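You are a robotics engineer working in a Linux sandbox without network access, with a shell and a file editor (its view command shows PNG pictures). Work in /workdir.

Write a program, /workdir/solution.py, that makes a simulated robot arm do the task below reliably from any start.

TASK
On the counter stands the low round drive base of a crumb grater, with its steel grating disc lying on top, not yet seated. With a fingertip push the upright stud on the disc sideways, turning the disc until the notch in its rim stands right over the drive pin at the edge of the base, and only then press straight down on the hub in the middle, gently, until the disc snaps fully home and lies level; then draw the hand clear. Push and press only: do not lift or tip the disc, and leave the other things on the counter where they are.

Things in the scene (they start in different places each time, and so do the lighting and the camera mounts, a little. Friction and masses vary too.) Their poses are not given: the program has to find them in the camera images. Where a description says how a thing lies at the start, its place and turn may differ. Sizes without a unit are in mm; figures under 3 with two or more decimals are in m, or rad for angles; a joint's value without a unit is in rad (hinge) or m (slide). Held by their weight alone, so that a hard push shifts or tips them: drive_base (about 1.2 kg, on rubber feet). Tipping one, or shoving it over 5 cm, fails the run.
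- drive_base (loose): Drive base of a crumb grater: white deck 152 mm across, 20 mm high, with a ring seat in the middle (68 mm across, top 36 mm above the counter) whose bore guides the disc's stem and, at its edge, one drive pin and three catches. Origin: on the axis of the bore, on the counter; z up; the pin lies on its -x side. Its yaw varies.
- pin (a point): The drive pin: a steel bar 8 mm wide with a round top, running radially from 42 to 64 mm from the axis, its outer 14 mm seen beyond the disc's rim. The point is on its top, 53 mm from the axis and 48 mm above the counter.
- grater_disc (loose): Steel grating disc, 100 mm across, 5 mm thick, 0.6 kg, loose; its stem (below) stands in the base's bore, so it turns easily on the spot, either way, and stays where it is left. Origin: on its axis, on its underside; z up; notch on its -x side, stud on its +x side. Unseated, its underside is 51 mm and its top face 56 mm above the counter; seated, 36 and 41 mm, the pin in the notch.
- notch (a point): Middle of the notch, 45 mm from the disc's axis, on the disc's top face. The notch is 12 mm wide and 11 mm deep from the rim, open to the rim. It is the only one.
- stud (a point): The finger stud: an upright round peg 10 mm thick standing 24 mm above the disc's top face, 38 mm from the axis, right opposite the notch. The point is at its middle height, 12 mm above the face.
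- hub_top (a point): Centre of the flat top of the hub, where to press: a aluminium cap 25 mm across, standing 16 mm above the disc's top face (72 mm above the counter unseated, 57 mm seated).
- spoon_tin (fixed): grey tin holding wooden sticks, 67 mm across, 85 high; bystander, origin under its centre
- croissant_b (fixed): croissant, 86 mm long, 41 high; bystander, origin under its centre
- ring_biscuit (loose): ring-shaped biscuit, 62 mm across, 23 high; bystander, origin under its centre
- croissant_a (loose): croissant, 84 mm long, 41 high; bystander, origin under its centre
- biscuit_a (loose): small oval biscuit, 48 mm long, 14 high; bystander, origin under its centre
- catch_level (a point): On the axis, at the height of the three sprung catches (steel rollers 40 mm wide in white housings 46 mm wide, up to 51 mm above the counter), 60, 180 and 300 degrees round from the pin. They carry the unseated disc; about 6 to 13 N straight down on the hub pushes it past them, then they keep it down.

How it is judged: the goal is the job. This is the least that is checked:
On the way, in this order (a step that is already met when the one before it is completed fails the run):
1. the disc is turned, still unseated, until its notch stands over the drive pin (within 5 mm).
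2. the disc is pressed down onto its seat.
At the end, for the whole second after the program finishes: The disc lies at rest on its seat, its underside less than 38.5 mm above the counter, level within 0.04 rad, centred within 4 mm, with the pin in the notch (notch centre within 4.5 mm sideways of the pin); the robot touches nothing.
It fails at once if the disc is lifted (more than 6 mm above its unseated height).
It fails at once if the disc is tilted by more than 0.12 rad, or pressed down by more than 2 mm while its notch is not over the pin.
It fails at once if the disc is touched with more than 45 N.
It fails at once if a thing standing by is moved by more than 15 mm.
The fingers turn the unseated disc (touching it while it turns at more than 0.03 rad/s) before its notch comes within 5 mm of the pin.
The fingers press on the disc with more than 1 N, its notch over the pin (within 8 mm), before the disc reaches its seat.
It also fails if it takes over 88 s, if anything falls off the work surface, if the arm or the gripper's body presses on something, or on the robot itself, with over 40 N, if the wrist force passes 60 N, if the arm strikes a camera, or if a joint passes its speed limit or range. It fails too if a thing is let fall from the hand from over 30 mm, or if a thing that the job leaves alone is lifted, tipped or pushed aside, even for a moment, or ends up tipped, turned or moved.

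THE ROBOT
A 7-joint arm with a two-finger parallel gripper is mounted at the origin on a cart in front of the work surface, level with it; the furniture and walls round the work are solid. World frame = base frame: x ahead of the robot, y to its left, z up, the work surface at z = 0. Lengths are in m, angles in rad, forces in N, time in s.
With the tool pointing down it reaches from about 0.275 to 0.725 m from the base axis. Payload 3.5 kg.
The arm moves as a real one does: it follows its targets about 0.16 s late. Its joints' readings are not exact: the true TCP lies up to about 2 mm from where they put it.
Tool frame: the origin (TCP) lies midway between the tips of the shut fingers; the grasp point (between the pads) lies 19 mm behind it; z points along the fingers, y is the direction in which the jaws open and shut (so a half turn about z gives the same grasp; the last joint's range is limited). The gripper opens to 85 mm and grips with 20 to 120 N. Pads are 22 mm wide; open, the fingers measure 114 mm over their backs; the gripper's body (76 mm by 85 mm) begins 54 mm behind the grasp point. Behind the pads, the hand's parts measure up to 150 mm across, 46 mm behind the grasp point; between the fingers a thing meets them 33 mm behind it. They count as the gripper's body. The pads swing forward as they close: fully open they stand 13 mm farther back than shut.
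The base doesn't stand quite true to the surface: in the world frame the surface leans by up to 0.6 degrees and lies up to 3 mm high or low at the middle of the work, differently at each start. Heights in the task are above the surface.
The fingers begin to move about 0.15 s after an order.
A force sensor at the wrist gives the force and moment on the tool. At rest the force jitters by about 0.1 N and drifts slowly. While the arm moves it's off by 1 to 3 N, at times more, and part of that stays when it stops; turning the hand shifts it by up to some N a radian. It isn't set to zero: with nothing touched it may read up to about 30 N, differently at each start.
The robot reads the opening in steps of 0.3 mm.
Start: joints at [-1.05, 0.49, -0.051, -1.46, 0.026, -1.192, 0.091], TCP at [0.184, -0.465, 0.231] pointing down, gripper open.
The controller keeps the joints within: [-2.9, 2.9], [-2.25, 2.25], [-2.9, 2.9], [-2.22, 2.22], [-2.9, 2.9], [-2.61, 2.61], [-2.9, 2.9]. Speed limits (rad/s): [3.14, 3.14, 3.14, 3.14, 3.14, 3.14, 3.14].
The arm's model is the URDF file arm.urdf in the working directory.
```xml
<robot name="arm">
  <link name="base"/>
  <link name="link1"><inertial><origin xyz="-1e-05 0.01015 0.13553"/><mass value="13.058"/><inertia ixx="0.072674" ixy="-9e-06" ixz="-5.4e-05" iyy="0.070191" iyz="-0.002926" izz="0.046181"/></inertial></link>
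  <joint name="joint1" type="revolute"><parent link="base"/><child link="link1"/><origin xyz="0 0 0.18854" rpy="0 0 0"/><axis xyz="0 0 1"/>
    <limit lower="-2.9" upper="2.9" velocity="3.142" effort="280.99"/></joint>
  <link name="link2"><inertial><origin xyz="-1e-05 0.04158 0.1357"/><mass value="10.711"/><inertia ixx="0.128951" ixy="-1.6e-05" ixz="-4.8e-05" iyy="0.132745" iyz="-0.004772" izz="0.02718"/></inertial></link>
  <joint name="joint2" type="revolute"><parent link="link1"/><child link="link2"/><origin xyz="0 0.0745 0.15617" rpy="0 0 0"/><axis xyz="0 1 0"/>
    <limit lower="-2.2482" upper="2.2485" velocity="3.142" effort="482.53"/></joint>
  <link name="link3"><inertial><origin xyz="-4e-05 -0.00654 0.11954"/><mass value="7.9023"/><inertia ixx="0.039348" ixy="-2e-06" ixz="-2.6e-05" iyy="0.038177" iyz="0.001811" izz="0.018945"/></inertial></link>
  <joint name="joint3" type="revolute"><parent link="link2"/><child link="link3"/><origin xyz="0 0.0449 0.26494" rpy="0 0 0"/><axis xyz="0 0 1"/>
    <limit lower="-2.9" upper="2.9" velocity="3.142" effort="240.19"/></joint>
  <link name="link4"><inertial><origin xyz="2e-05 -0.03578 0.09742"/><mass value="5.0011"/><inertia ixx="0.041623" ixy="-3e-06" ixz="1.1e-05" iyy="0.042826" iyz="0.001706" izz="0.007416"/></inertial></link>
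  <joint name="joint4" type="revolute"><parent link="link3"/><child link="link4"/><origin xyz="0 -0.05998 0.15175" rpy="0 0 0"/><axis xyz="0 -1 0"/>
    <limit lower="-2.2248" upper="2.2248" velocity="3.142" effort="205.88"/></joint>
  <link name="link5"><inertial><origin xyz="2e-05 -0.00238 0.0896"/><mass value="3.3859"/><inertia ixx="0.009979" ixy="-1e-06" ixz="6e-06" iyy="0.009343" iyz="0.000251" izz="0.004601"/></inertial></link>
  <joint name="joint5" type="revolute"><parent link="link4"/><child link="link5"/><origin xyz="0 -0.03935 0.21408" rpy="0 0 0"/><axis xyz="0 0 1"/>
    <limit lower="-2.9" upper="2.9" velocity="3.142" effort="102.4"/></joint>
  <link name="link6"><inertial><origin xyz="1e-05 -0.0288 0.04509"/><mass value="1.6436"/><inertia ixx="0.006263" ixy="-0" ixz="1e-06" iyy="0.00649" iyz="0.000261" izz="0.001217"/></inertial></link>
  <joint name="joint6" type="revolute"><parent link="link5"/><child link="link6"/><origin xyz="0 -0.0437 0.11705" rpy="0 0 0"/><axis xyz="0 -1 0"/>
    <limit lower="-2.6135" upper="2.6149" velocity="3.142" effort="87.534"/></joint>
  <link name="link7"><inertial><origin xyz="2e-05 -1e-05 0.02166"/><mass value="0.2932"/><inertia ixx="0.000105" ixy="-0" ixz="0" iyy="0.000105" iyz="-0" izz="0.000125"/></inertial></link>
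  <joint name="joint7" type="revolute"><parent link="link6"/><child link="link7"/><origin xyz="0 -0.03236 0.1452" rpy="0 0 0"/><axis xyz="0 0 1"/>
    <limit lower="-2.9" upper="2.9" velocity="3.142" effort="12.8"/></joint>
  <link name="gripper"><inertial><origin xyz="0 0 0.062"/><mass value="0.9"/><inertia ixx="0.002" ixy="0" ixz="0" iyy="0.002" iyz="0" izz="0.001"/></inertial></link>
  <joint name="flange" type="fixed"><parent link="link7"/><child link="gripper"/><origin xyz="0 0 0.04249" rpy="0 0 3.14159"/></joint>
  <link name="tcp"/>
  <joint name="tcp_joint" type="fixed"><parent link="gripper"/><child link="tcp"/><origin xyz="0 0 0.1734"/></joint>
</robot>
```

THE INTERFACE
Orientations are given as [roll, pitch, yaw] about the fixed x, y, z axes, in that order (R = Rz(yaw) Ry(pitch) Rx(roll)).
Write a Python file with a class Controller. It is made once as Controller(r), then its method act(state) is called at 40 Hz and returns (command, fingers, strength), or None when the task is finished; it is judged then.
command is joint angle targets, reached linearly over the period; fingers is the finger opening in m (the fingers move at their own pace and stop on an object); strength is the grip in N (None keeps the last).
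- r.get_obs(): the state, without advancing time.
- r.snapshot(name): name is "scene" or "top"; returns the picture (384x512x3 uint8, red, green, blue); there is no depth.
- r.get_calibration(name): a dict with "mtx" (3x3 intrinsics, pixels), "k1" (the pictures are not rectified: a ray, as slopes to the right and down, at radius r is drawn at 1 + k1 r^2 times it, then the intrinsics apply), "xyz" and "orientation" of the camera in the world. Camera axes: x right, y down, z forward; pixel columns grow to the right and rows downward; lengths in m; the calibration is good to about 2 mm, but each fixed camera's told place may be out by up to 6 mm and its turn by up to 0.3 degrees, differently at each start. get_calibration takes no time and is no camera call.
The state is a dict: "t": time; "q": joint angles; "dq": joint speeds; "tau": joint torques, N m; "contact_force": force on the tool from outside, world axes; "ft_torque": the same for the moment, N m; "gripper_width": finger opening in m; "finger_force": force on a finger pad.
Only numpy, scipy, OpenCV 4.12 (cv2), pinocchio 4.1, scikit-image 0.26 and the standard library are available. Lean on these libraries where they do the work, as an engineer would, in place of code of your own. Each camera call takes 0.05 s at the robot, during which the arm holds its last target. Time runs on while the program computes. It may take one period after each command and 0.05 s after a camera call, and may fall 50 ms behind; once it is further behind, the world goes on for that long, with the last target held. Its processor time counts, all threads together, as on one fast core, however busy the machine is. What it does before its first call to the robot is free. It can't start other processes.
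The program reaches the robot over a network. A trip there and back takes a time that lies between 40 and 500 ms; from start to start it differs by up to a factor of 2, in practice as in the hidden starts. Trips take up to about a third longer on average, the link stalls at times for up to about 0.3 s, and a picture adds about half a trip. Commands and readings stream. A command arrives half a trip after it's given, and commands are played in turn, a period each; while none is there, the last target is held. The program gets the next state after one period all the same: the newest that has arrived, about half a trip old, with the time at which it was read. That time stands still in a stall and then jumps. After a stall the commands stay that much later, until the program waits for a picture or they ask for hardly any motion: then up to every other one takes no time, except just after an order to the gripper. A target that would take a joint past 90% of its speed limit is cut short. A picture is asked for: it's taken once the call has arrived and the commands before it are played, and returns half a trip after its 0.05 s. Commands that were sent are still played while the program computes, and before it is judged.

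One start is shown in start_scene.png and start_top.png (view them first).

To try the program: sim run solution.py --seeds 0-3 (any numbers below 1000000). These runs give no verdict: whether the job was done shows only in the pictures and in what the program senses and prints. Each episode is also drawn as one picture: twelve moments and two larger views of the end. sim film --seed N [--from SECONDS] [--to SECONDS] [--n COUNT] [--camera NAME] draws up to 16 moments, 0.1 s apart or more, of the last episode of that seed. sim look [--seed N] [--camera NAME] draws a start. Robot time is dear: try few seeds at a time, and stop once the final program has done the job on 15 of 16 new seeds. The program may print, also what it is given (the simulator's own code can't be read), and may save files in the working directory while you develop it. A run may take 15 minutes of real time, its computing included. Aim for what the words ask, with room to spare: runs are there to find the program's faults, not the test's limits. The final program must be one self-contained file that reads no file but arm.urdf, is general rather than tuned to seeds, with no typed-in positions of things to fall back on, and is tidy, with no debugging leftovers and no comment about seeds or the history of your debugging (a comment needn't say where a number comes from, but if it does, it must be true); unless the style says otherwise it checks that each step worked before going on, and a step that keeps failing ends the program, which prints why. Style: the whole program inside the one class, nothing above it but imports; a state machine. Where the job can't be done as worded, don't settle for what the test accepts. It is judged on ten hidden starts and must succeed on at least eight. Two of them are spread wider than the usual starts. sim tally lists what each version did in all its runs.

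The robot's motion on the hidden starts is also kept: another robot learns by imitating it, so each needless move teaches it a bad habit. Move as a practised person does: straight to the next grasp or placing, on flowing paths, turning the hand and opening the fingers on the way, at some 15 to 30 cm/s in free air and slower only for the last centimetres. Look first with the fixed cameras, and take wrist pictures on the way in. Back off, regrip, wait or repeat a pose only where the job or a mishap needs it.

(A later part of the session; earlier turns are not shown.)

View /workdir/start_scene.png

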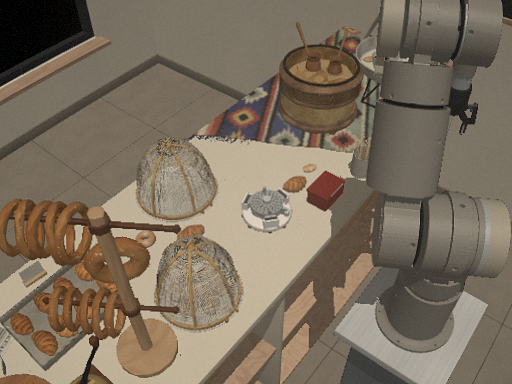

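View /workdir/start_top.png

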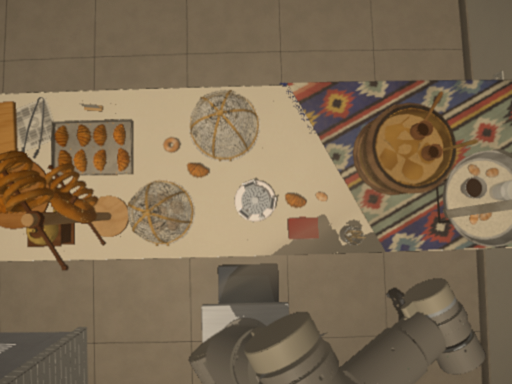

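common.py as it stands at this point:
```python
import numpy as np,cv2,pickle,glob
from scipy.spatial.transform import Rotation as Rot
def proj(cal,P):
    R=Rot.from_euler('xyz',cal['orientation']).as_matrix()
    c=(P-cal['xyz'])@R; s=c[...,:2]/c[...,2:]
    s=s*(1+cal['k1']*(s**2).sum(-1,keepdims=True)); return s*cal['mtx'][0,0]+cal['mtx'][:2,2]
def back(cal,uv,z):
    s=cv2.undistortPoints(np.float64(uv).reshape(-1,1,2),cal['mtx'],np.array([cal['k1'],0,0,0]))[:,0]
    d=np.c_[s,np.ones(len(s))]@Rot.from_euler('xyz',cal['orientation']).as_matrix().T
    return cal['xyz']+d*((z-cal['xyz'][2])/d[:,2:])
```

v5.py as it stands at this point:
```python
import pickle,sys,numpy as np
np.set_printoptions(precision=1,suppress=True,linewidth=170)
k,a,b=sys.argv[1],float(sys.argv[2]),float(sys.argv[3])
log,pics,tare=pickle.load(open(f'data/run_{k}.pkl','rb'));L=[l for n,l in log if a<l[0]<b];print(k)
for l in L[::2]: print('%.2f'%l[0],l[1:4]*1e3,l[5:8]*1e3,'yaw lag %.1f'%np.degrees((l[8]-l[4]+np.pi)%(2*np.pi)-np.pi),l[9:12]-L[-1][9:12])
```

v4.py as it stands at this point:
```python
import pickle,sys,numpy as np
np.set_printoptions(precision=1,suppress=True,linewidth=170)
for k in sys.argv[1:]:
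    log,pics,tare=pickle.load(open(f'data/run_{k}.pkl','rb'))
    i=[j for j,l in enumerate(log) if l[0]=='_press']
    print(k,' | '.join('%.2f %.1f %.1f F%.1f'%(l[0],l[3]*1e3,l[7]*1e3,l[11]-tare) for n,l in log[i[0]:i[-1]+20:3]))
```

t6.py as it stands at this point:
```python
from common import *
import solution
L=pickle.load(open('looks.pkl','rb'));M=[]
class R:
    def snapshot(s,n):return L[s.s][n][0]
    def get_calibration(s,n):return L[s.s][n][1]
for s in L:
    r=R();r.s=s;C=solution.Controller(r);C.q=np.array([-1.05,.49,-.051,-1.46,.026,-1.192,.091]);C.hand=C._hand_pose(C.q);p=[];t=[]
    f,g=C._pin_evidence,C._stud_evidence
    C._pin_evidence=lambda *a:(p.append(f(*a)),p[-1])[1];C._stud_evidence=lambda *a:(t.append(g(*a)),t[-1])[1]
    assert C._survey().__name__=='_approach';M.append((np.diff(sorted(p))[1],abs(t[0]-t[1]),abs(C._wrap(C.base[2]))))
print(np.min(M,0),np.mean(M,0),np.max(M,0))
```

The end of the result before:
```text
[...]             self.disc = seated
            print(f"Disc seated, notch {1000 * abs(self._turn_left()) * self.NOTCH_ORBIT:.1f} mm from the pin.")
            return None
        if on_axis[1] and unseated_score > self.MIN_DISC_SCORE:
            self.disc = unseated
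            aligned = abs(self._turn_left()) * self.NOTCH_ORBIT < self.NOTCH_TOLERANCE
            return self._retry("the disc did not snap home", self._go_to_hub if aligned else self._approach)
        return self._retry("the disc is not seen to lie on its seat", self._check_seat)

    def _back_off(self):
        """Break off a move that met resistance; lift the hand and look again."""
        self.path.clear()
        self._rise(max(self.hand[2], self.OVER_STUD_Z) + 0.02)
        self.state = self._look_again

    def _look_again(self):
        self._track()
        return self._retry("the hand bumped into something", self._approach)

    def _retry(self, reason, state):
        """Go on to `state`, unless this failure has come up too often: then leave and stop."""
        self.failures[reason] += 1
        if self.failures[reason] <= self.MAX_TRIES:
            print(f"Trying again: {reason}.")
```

```bash
cd /workdir; cat > t7.py <<'E'
exec(open('t6.py').read().replace("M.append((","C._approach();y=C.disc[2]+np.array([0,C._turn_left()])+C.half_turns*np.pi;M.append((abs(y-C._limit_yaw(y)).max(),").replace("print(np.min","(np.min"))
print(np.argmax(np.array(M)[:,0]))
E
s=$(python3 t7.py); sim run dbg.py --seeds $s; sim run solution.py --seeds 1000-1007
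```

```text
seed 68: ran (13.52 s, 0.07 s of it while the program computed)
  peaks (forces smoothed over 0.04 s; joint_speed as a share of its limit): {'wrist_N': 6.15, 'joint_speed': 0.45}
  printed:
     t 0.00 base [0.53 0.03 0.25] turn 173 shift [3.39 3.04]
     hand shift [-1.85 -1.45] change [-5.23 -4.49] score 0.82 lag [ 0.49 -0.05  0.98]
     hand shift [-2.36 -1.  ] change [-0.51  0.45] score 0.81 lag [-0.76 -0.47 -1.15]
     t 7.04 _align off [0.01 0.31] left 15.21 deg score 2.24 stud rel [ 0.52 16.91]
     hand shift [-2.36 -1.  ] change [0.01 0.  ] score 0.83 lag [ 0.2  -0.08  0.2 ]
     t 8.07 _align off [-0.    0.31] left -1.01 deg score 2.16 stud rel [-4.82 18.66]
     t 11.93 _check_seat off [ 0.31 -0.69] left 0.17 deg score 2.40 stud rel [-4.1  16.82]
     t 11.93 _check_seat off [ 1.16 -2.56] left -0.10 deg score 0.79 stud rel [-3.1  15.23]
    Disc seated, notch 0.1 mm from the pin.
     q7 2.73 touch 0.0722171716054015 file 780558
seed 68 drawn, picture: /workdir/pics/film_25_68.png
1 run
seed 1000: ran (19.44 s, 0.07 s of it while the program computed)
  peaks (forces smoothed over 0.04 s; joint_speed as a share of its limit): {'wrist_N': 7.7, 'joint_speed': 0.61}
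  printed:
    Trying again: the finger is not behind the stud.
    Trying again: the disc could not be seen beside the hand.
    Trying again: the disc could not be seen beside the hand.
    Disc seated, notch 0.1 mm from the pin.
seed 1001: ran (12.39 s, 0.07 s of it while the program computed)
  peaks (forces smoothed over 0.04 s; joint_speed as a share of its limit): {'wrist_N': 7.89, 'joint_speed': 0.42}
  printed:
    Disc seated, notch 0.5 mm from the pin.
seed 1002: ran (12.67 s, 0.07 s of it while the program computed)
  peaks (forces smoothed over 0.04 s; joint_speed as a share of its limit): {'wrist_N': 6.72, 'joint_speed': 0.39}
  printed:
    Disc seated, notch 0.1 mm from the pin.
seed 1003: ran (13.46 s, 0.07 s of it while the program computed)
  peaks (forces smoothed over 0.04 s; joint_speed as a share of its limit): {'wrist_N': 5.03, 'joint_speed': 0.44}
  printed:
    Disc seated, notch 0.4 mm from the pin.
seed 1004: ran (13.54 s, 0.07 s of it while the program computed)
  peaks (forces smoothed over 0.04 s; joint_speed as a share of its limit): {'wrist_N': 7.3, 'joint_speed': 0.45}
  printed:
    Disc seated, notch 0.3 mm from the pin.
seed 1005: ran (13.43 s, 0.07 s of it while the program computed)
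  peaks (forces smoothed over 0.04 s; joint_speed as a share of its limit): {'wrist_N': 5.47, 'joint_speed': 0.45}
  printed:
    Disc seated, notch 0.5 mm from the pin.
seed 1006: ran (13.62 s, 0.08 s of it while the program computed)
  peaks (forces smoothed over 0.04 s; joint_speed as a share of its limit): {'wrist_N': 7.34, 'joint_speed': 0.42}
  printed:
    Disc seated, notch 0.6 mm from the pin.
seed 1007: ran (12.77 s, 0.07 s of it while the program computed)
  peaks (forces smoothed over 0.04 s; joint_speed as a share of its limit): {'wrist_N': 6.65, 'joint_speed': 0.39}
  printed:
    Disc seated, notch 0.3 mm from the pin.
seed 1000 drawn, picture: /workdir/pics/film_33_1000.png
seed 1001 drawn, picture: /workdir/pics/film_33_1001.png
seed 1002 drawn, picture: /workdir/pics/film_33_1002.png
seed 1003 drawn, picture: /workdir/pics/film_33_1003.png
seed 1004 drawn, picture: /workdir/pics/film_33_1004.png
seed 1005 drawn, picture: /workdir/pics/film_33_1005.png
seed 1006 drawn, picture: /workdir/pics/film_33_1006.png
seed 1007 drawn, picture: /workdir/pics/film_33_1007.png
8 run
```

```bash
cd /workdir; sim run dbg.py --seeds 1000 | tee o.txt; k=$(grep -o 'file [0-9]*' o.txt | cut -d' ' -f2); cat > v7.py <<'E'
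from common import *
import sys
log,pics,t=pickle.load(open(f'data/run_{sys.argv[1]}.pkl','rb'));T=[]
for p in [p for p in pics if p[0]=='scene'][:8]:
    u=proj(p[2],np.r_[pics[-1][5][:2],.07]).round().astype(int)-30
    T.append((255*(cv2.resize(p[1][u[1]:u[1]+60,u[0]:u[0]+60,::-1],None,fx=8,fy=8,interpolation=cv2.INTER_LANCZOS4)/255)**.7).astype('u1'))
T+=[T[0]*0]*8;cv2.imwrite('z.png',np.vstack([np.hstack(T[:4]),np.hstack(T[4:8])]))
E
python3 v7.py $k
```

View /workdir/z.png

```text
seed 1000: ran (14.02 s, 0.07 s of it while the program computed)
  peaks (forces smoothed over 0.04 s; joint_speed as a share of its limit): {'wrist_N': 7.9, 'joint_speed': 0.45}
  printed:
     t 0.00 base [0.51 0.06 5.69] turn 107 shift [0.8  3.76]
     hand shift [-3.85  6.8 ] change [-4.65  3.03] score 0.80 lag [0.38 0.11 0.63]
     hand shift [-2.92  4.96] change [ 0.93 -1.84] score 0.80 lag [ 0.28  0.62 -0.4 ]
     t 7.03 _align off [-0.8   3.08] left 16.96 deg score 1.85 stud rel [-0.76 14.81]
     hand shift [-3.73  5.12] change [-0.81  0.16] score 0.83 lag [0.45 0.55 0.56]
     t 8.28 _align off [-0.92  4.02] left 1.62 deg score 2.05 stud rel [-2.36 17.27]
     t 12.34 _check_seat off [ 0.54 -0.65] left 0.52 deg score 2.02 stud rel [ 1.2  15.78]
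     t 12.34 _check_seat off [-1.45 -0.34] left -0.40 deg score 0.94 stud rel [-0.63 15.73]
    Disc seated, notch 0.4 mm from the pin.
     q7 2.35 touch None file 756994
seed 1000 drawn, picture: /workdir/pics/film_34_1000.png
1 run
```

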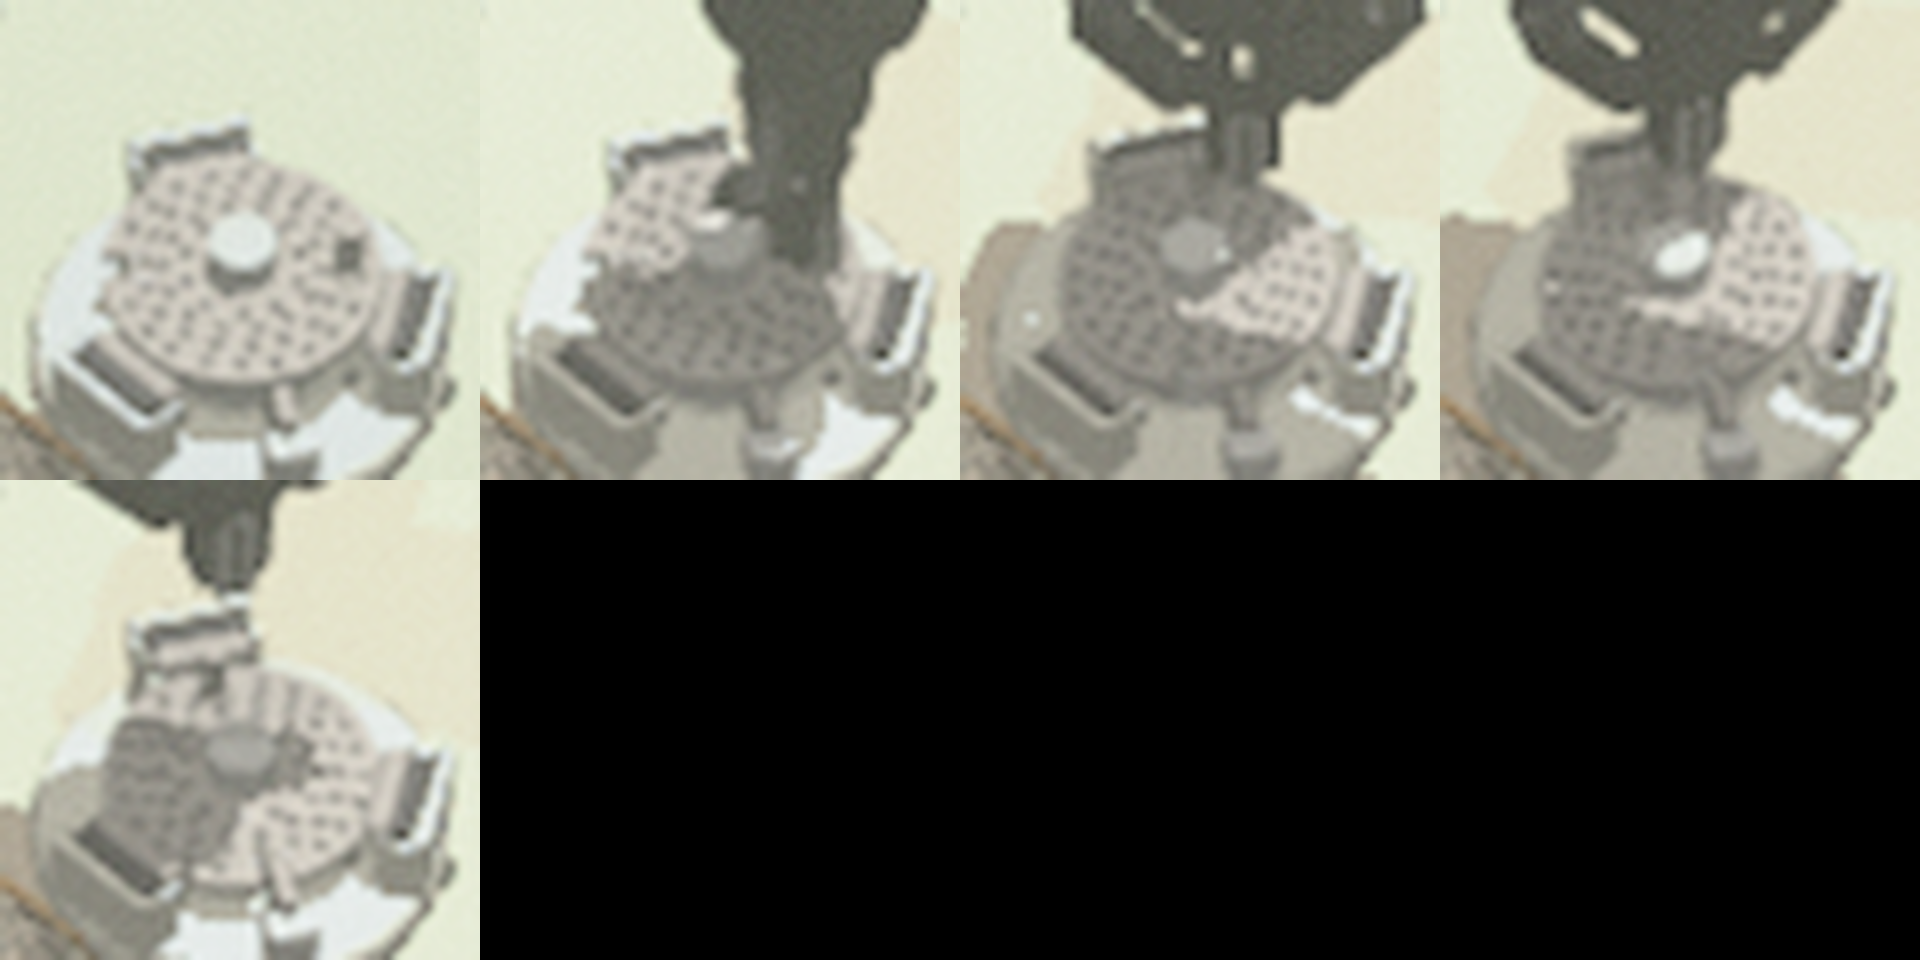

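```bash
cd /workdir; python3 v5.py 756994 3.9 8.7;python3 v4.py 756994; cat > v8.py <<'E'
import pickle,sys,numpy as np
np.set_printoptions(precision=1,suppress=True,linewidth=220)
for k in sys.argv[1:]:
    log,pics,tare=pickle.load(open(f'data/run_{k}.pkl','rb'));A=np.array([l for n,l in log if n=='_align']);z0=np.median(A[1:8,11])
    P=np.array([l for n,l in log if n=='_press'])
    n=len(A)//6*6;print(k,'snap %.1f'%(P[:,11].max()-tare),(A[:n,11]-z0).reshape(-1,6).mean(1))
E
python3 v8.py 756994 780558 765257 776149 767314 758910 743166 776677 748280
```

```text
756994
4.01 [473.6  71.1  92. ] [473.9  71.2  92.5] yaw lag 0.0 [1.5 3.2 0.1]
4.06 [473.4  71.2  91.8] [473.8  71.2  92.4] yaw lag 0.0 [1.4 3.4 0.1]
4.11 [473.   71.5  91. ] [473.8  71.2  92.3] yaw lag 0.0 [1.4 3.2 0.2]
4.16 [472.2  72.   89.1] [473.8  71.2  92.2] yaw lag 0.0 [1.3 3.2 0.2]
4.21 [471.2  72.7  85.8] [473.7  71.2  92.1] yaw lag 0.0 [1.4 3.1 0.2]
4.25 [470.2  73.3  81.2] [473.7  71.2  92.1] yaw lag 0.0 [1.2 3.2 0.2]
4.30 [469.5  73.7  76. ] [473.7  71.3  92.1] yaw lag -0.0 [1.3 3.4 0.1]
4.36 [469.1  73.8  71.1] [473.6  71.3  91.9] yaw lag -0.3 [1.4 3.4 0.2]
4.40 [469.   73.2  67.6] [473.5  71.5  91.5] yaw lag -1.3 [1.4 3.1 0.3]
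4.45 [468.9  71.7  65.7] [473.3  71.8  90.6] yaw lag -3.4 [1.6 3.  0.8]
4.50 [469.   69.4  65.1] [472.8  72.4  88.5] yaw lag -6.5 [1.3 3.3 0.9]
4.56 [469.2  66.7  65. ] [471.8  73.1  84.6] yaw lag -10.1 [1.4 3.7 0.7]
4.60 [469.6  64.   65. ] [470.9  73.4  80.8] yaw lag -13.7 [1.7 3.5 0.2]
4.66 [470.2  61.3  65. ] [469.5  73.5  75.1] yaw lag -17.2 [1.2 3.4 0.2]
4.71 [470.9  58.7  65. ] [468.5  73.2  70.7] yaw lag -20.1 [ 0.7  3.  -0.3]
4.75 [471.9  56.1  65. ] [467.9  72.9  67.9] yaw lag -22.5 [ 0.7  3.  -0.9]
4.81 [472.9  53.6  65. ] [467.7  71.7  65.6] yaw lag -23.6 [0.7 3.9 0. ]
4.86 [474.2  51.1  65. ] [467.9  69.4  64.7] yaw lag -24.5 [ 0.8  3.1 -0.6]
4.91 [475.6  48.8  65. ] [468.3  67.   64.4] yaw lag -25.1 [ 0.4  2.9 -0.6]
4.96 [477.1  46.5  65. ] [468.9  64.6  64.3] yaw lag -25.4 [0.2 2.9 0.5]
5.00 [478.8  44.4  65. ] [469.3  62.3  64.2] yaw lag -26.1 [1.2 2.9 0.6]
5.05 [480.6  42.3  65. ] [469.4  59.5  63.9] yaw lag -26.2 [ 0.4  2.2 -0.2]
5.11 [482.6  40.4  65. ] [469.9  56.5  63.5] yaw lag -25.7 [ 0.3  3.4 -0. ]
5.15 [484.7  38.6  65. ] [470.5  54.6  63.3] yaw lag -26.3 [-1.7  4.3  0.4]
5.21 [486.9  37.   65. ] [471.8  51.7  63.3] yaw lag -25.7 [-1.9  4.2 -0. ]
5.26 [489.1  35.5  65. ] [473.   49.1  63.3] yaw lag -25.8 [-2.4  3.4  0.9]
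5.31 [491.5  34.1  65. ] [474.4  46.8  63.3] yaw lag -25.8 [-2.5  2.4  1.4]
5.35 [494.   32.9  65. ] [475.6  44.8  63.2] yaw lag -26.4 [-3.7  1.9  1.8]
5.40 [496.5  31.9  65. ] [477.2  42.6  63.2] yaw lag -26.4 [-3.8  1.6  2.6]
5.46 [499.1  31.   65. ] [479.4  40.2  63.1] yaw lag -25.8 [-3.2 -0.   1.5]
5.50 [501.8  30.3  65. ] [481.1  38.6  63. ] yaw lag -26.4 [-4.  -0.7  0.8]
5.55 [504.5  29.8  65. ] [483.3  37.   63. ] yaw lag -26.4 [-3.4 -0.1 -1. ]
5.61 [507.2  29.5  65. ] [486.1  35.4  62.9] yaw lag -25.8 [-3.4  0.6 -1.4]
5.65 [509.9  29.3  65. ] [488.3  34.4  62.9] yaw lag -26.4 [-2.   1.8 -0.7]
5.71 [512.7  29.3  65. ] [491.1  33.1  62.9] yaw lag -25.8 [-3.2  0.  -0.6]
5.75 [515.4  29.5  65. ] [493.3  32.2  62.9] yaw lag -26.4 [-2.3  1.2 -1.4]
5.80 [518.1  29.9  65. ] [496.2  31.5  62.9] yaw lag -26.4 [-1.8  2.7 -0.7]
5.86 [520.7  30.4  65. ] [498.3  30.5  62.7] yaw lag -25.6 [-6.1  0.7 -1.5]
5.91 [522.8  30.9  65. ] [500.6  29.7  62.5] yaw lag -24.8 [-4.8 -0.9 -1.5]
5.95 [524.2  31.2  65. ] [502.7  29.1  62.4] yaw lag -23.7 [-4.9 -1.9 -1.3]
6.00 [524.8  31.4  65. ] [505.5  28.7  62.4] yaw lag -20.9 [-4.5 -3.2 -1.4]
6.05 [525.   31.5  65. ] [508.2  28.3  62.4] yaw lag -17.4 [-4.6 -5.2 -1.6]
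6.10 [525.   31.5  65. ] [510.9  28.2  62.4] yaw lag -13.7 [-4.5 -6.3 -1.1]
6.15 [525.   31.5  65. ] [513.7  28.2  62.4] yaw lag -10.2 [-4.  -6.5 -1.1]
6.21 [525.   31.5  65. ] [516.8  28.4  62.4] yaw lag -6.6 [-3.  -7.  -1.1]
6.25 [525.   31.5  65. ] [518.7  28.6  62.4] yaw lag -4.6 [-2.1 -6.5 -1.4]
6.31 [525.   31.5  65. ] [520.3  28.7  62.4] yaw lag -2.6 [-2.5 -6.1 -0.9]
6.36 [525.   31.5  65. ] [521.1  28.8  62.4] yaw lag -1.6 [-1.7 -5.9 -1.1]
6.41 [525.   31.5  65. ] [521.5  28.9  62.4] yaw lag -0.9 [-1.3 -6.1 -1.6]
6.45 [525.   31.5  65. ] [521.6  28.9  62.4] yaw lag -0.6 [-1.1 -5.8 -1.3]
6.50 [525.   31.5  65. ] [521.7  29.   62.5] yaw lag -0.4 [-1.5 -5.2 -1.2]
6.56 [525.   31.5  65. ] [521.8  29.1  62.5] yaw lag -0.3 [-1.4 -4.7 -1.2]
6.61 [525.   31.5  65. ] [521.9  29.1  62.5] yaw lag -0.2 [-1.5 -4.4 -1.3]
6.66 [525.   31.5  65. ] [521.9  29.1  62.5] yaw lag -0.2 [-1.5 -4.5 -1.4]
6.71 [525.   31.5  65. ] [521.9  29.1  62.5] yaw lag -0.2 [-1.5 -4.4 -1.4]
6.75 [525.   31.5  65. ] [521.9  29.1  62.5] yaw lag -0.2 [-1.5 -4.4 -1.4]
6.81 [525.   31.5  65. ] [521.9  29.2  62.5] yaw lag -0.1 [-1.5 -4.2 -1.3]
6.86 [525.   31.5  65. ] [521.9  29.2  62.6] yaw lag -0.1 [-2.  -3.7 -1.4]
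6.91 [525.   31.5  65. ] [522.2  29.3  62.7] yaw lag -0.1 [-2.3 -3.1 -1.5]
6.95 [525.   31.5  65. ] [522.7  29.7  62.9] yaw lag -0.1 [-2.3 -2.5 -1. ]
7.00 [525.   31.5  65. ] [523.4  30.4  63.2] yaw lag -0.0 [-1.6 -2.4 -0.9]
7.36 [525.   31.5  65. ] [525.3  32.1  64.7] yaw lag 0.0 [-0.4  0.2  0. ]
7.40 [525.2  31.6  65. ] [525.3  32.2  64.7] yaw lag -0.2 [-0.1  0.5 -0.1]
7.45 [525.8  31.8  65. ] [525.2  32.3  64.8] yaw lag -0.9 [-0.4  0.4 -0. ]
7.50 [526.7  32.1  65. ] [525.1  32.2  64.9] yaw lag -2.1 [-0.2  0.3  0.1]
7.56 [527.8  32.5  65. ] [525.2  32.2  64.9] yaw lag -3.6 [-0.2  0.5 -0.1]
7.61 [528.9  32.9  65. ] [525.2  32.3  64.9] yaw lag -5.1 [-0.4  0.5  0.1]
7.66 [530.1  33.4  65. ] [525.1  32.3  64.9] yaw lag -6.5 [-0.3  0.7 -0.1]
7.70 [531.2  33.9  65. ] [525.1  32.2  65. ] yaw lag -7.9 [-0.5  0.6 -0.2]
7.75 [532.3  34.5  65. ] [525.6  32.2  65.3] yaw lag -8.9 [-0.5  1.1 -0.6]
7.81 [533.4  35.   65. ] [526.8  32.4  66. ] yaw lag -9.4 [-0.6  0.  -0.3]
7.86 [534.5  35.6  65. ] [528.1  32.7  66.6] yaw lag -9.8 [ 0.1  0.6 -0.2]
7.91 [535.6  36.2  65. ] [528.5  32.9  66.5] yaw lag -10.0 [-2.5 -1.  -0.3]
7.95 [536.5  36.7  65. ] [529.2  33.   66.4] yaw lag -10.1 [-2.4 -1.1 -0.9]
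8.01 [537.   37.1  65. ] [530.3  33.5  66.2] yaw lag -9.3 [-2.  -2.2 -0.9]
8.05 [537.3  37.3  65. ] [531.1  33.9  66.1] yaw lag -8.4 [-2.2 -2.7 -0.2]
8.10 [537.4  37.3  65. ] [531.9  34.2  66.1] yaw lag -7.1 [-3.1 -3.  -0.5]
8.15 [537.4  37.3  65. ] [532.9  34.7  66. ] yaw lag -5.6 [-3.1 -2.7 -0.8]
8.20 [537.4  37.3  65. ] [533.9  35.3  66. ] yaw lag -4.2 [-3.  -2.8 -1.5]
8.25 [537.4  37.3  65. ] [534.8  35.9  65.9] yaw lag -2.9 [-2.6 -2.4 -1.7]
8.62 [537.4  37.3  65.1] [537.8  37.9  65.5] yaw lag -0.0 [-0.   0.1 -0. ]
8.67 [537.3  37.2  65.4] [537.8  37.9  65.4] yaw lag -0.0 [-0.1  0.1 -0.1]
756994 8.28 65.0 65.9 F-2.0 | 8.67 65.4 65.4 F-0.2 | 8.74 67.6 65.3 F-0.2 | 8.82 72.8 65.2 F-0.2 | 8.89 80.0 65.1 F-0.3 | 8.97 86.1 65.1 F-0.2 | 9.04 89.4 65.5 F-1.0 | 9.11 90.6 68.4 F-0.6 | 9.18 90.6 75.0 F-0.6 | 9.26 89.1 82.7 F-0.4 | 9.34 85.9 88.9 F0.2 | 9.42 82.8 90.7 F0.3 | 9.48 81.1 90.8 F-0.6 | 9.57 79.9 89.6 F0.3 | 9.64 78.8 87.2 F-0.4 | 9.71 77.7 85.5 F0.1 | 9.79 76.5 83.2 F-0.0 | 9.86 75.4 81.5 F0.0 | 9.93 74.3 79.8 F-0.2 | 10.02 73.2 78.4 F-0.1 | 10.08 72.0 77.4 F-0.1 | 10.17 70.9 76.1 F-0.0 | 10.23 69.8 75.0 F0.2 | 10.32 68.7 73.8 F0.2 | 10.39 67.5 72.6 F-0.1 | 10.46 66.4 71.6 F-0.1 | 10.54 65.3 70.3 F-0.1 | 10.62 64.2 69.2 F0.0 | 10.68 63.0 68.2 F-0.3 | 10.76 61.9 67.2 F0.3 | 10.84 60.8 66.0 F-0.1 | 10.92 59.8 64.8 F0.1 | 10.98 59.0 63.8 F0.1 | 11.06 58.5 62.7 F-0.0 | 11.13 58.0 61.6 F-0.3 | 11.21 57.9 60.5 F-0.2 | 11.28 58.7 59.6 F-0.1 | 11.37 61.8 58.8 F-0.2 | 11.43 68.4 58.4 F-0.2 | 11.51 79.0 58.1 F-0.1 | 11.59 93.3 58.2 F-0.1
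756994 snap 0.7 [-0.1  0.   0.   0.6  0.  -0.6 -0.1 -0.   0.4  1.7 -0.5 -1.1 -1.5 -1.6 -1.5 -1.4 -1.5 -1.5 -1.6 -1.6 -0.7 -0.2 -0.3 -0.5 -0.9 -0.8]
780558 snap 7.4 [-0.1  0.   0.4  0.4 -0.9 -0.3  1.   0.6 -0.3 -0.8 -0.3  0.1 -0.2  0.4  0.8  0.6  0.6  0.4  0.6  0.4 -0.1 -0.6 -0.8 -0.9 -1.  -1.   0.1]
765257 snap 5.7 [-0.1  0.1  0.4  0.3 -0.7 -1.   0.5  1.   1.2  0.9 -0.6 -0.8 -0.9 -0.9]
776149 snap 6.2 [-0.   0.1  0.3  0.2 -0.4 -0.3  0.2  0.9  1.5  0.9  1.1  1.1  1.   0.8]
767314 snap 8.5 [ 0.  -0.   0.1  0.8  0.1 -0.7 -0.3  0.5  1.3  1.6 -0.1 -1.2 -1.  -0.4 -0.8 -1. ]
758910 snap 8.4 [-0.  -0.   0.1  0.6 -0.  -0.8 -0.8  0.4  1.7  2.7  1.9  2.5  2.1  1.2 -0.3 -0.8 -0.8 -1.  -0.9 -0.6]
743166 snap 6.3 [-0.   0.   0.1  0.4 -0.1 -1.1  0.3  0.5  0.6  0.7  1.   0.7  0.3 -0.2 -0.2 -0.8]
776677 snap 8.1 [ 0.1 -0.   0.2  0.7 -0.1 -0.2  0.5  1.1  1.   1.2  0.9  1.2  1.7  1.8  1.1  1.   1.1  0.9  0.2 -0.2 -0.3 -0.1  0.2  0.2  0.5  0.3 -0.5 -0.5  0.2 -0.2 -0.7 -0.7 -0.9 -0.8]
748280 snap 6.7 [-0.1 -0.   0.3  0.2 -0.4 -0.4 -0.2  0.9  1.5  2.3  1.5  1.7  1.3  0.9  0.4  1.4 -0.7 -0.2  0.1  0.1  0.4 -0.6 -0.2 -0.3 -0.2 -0.2 -0.1  0.  -0.5 -0.8 -0.9 -1. ]
```

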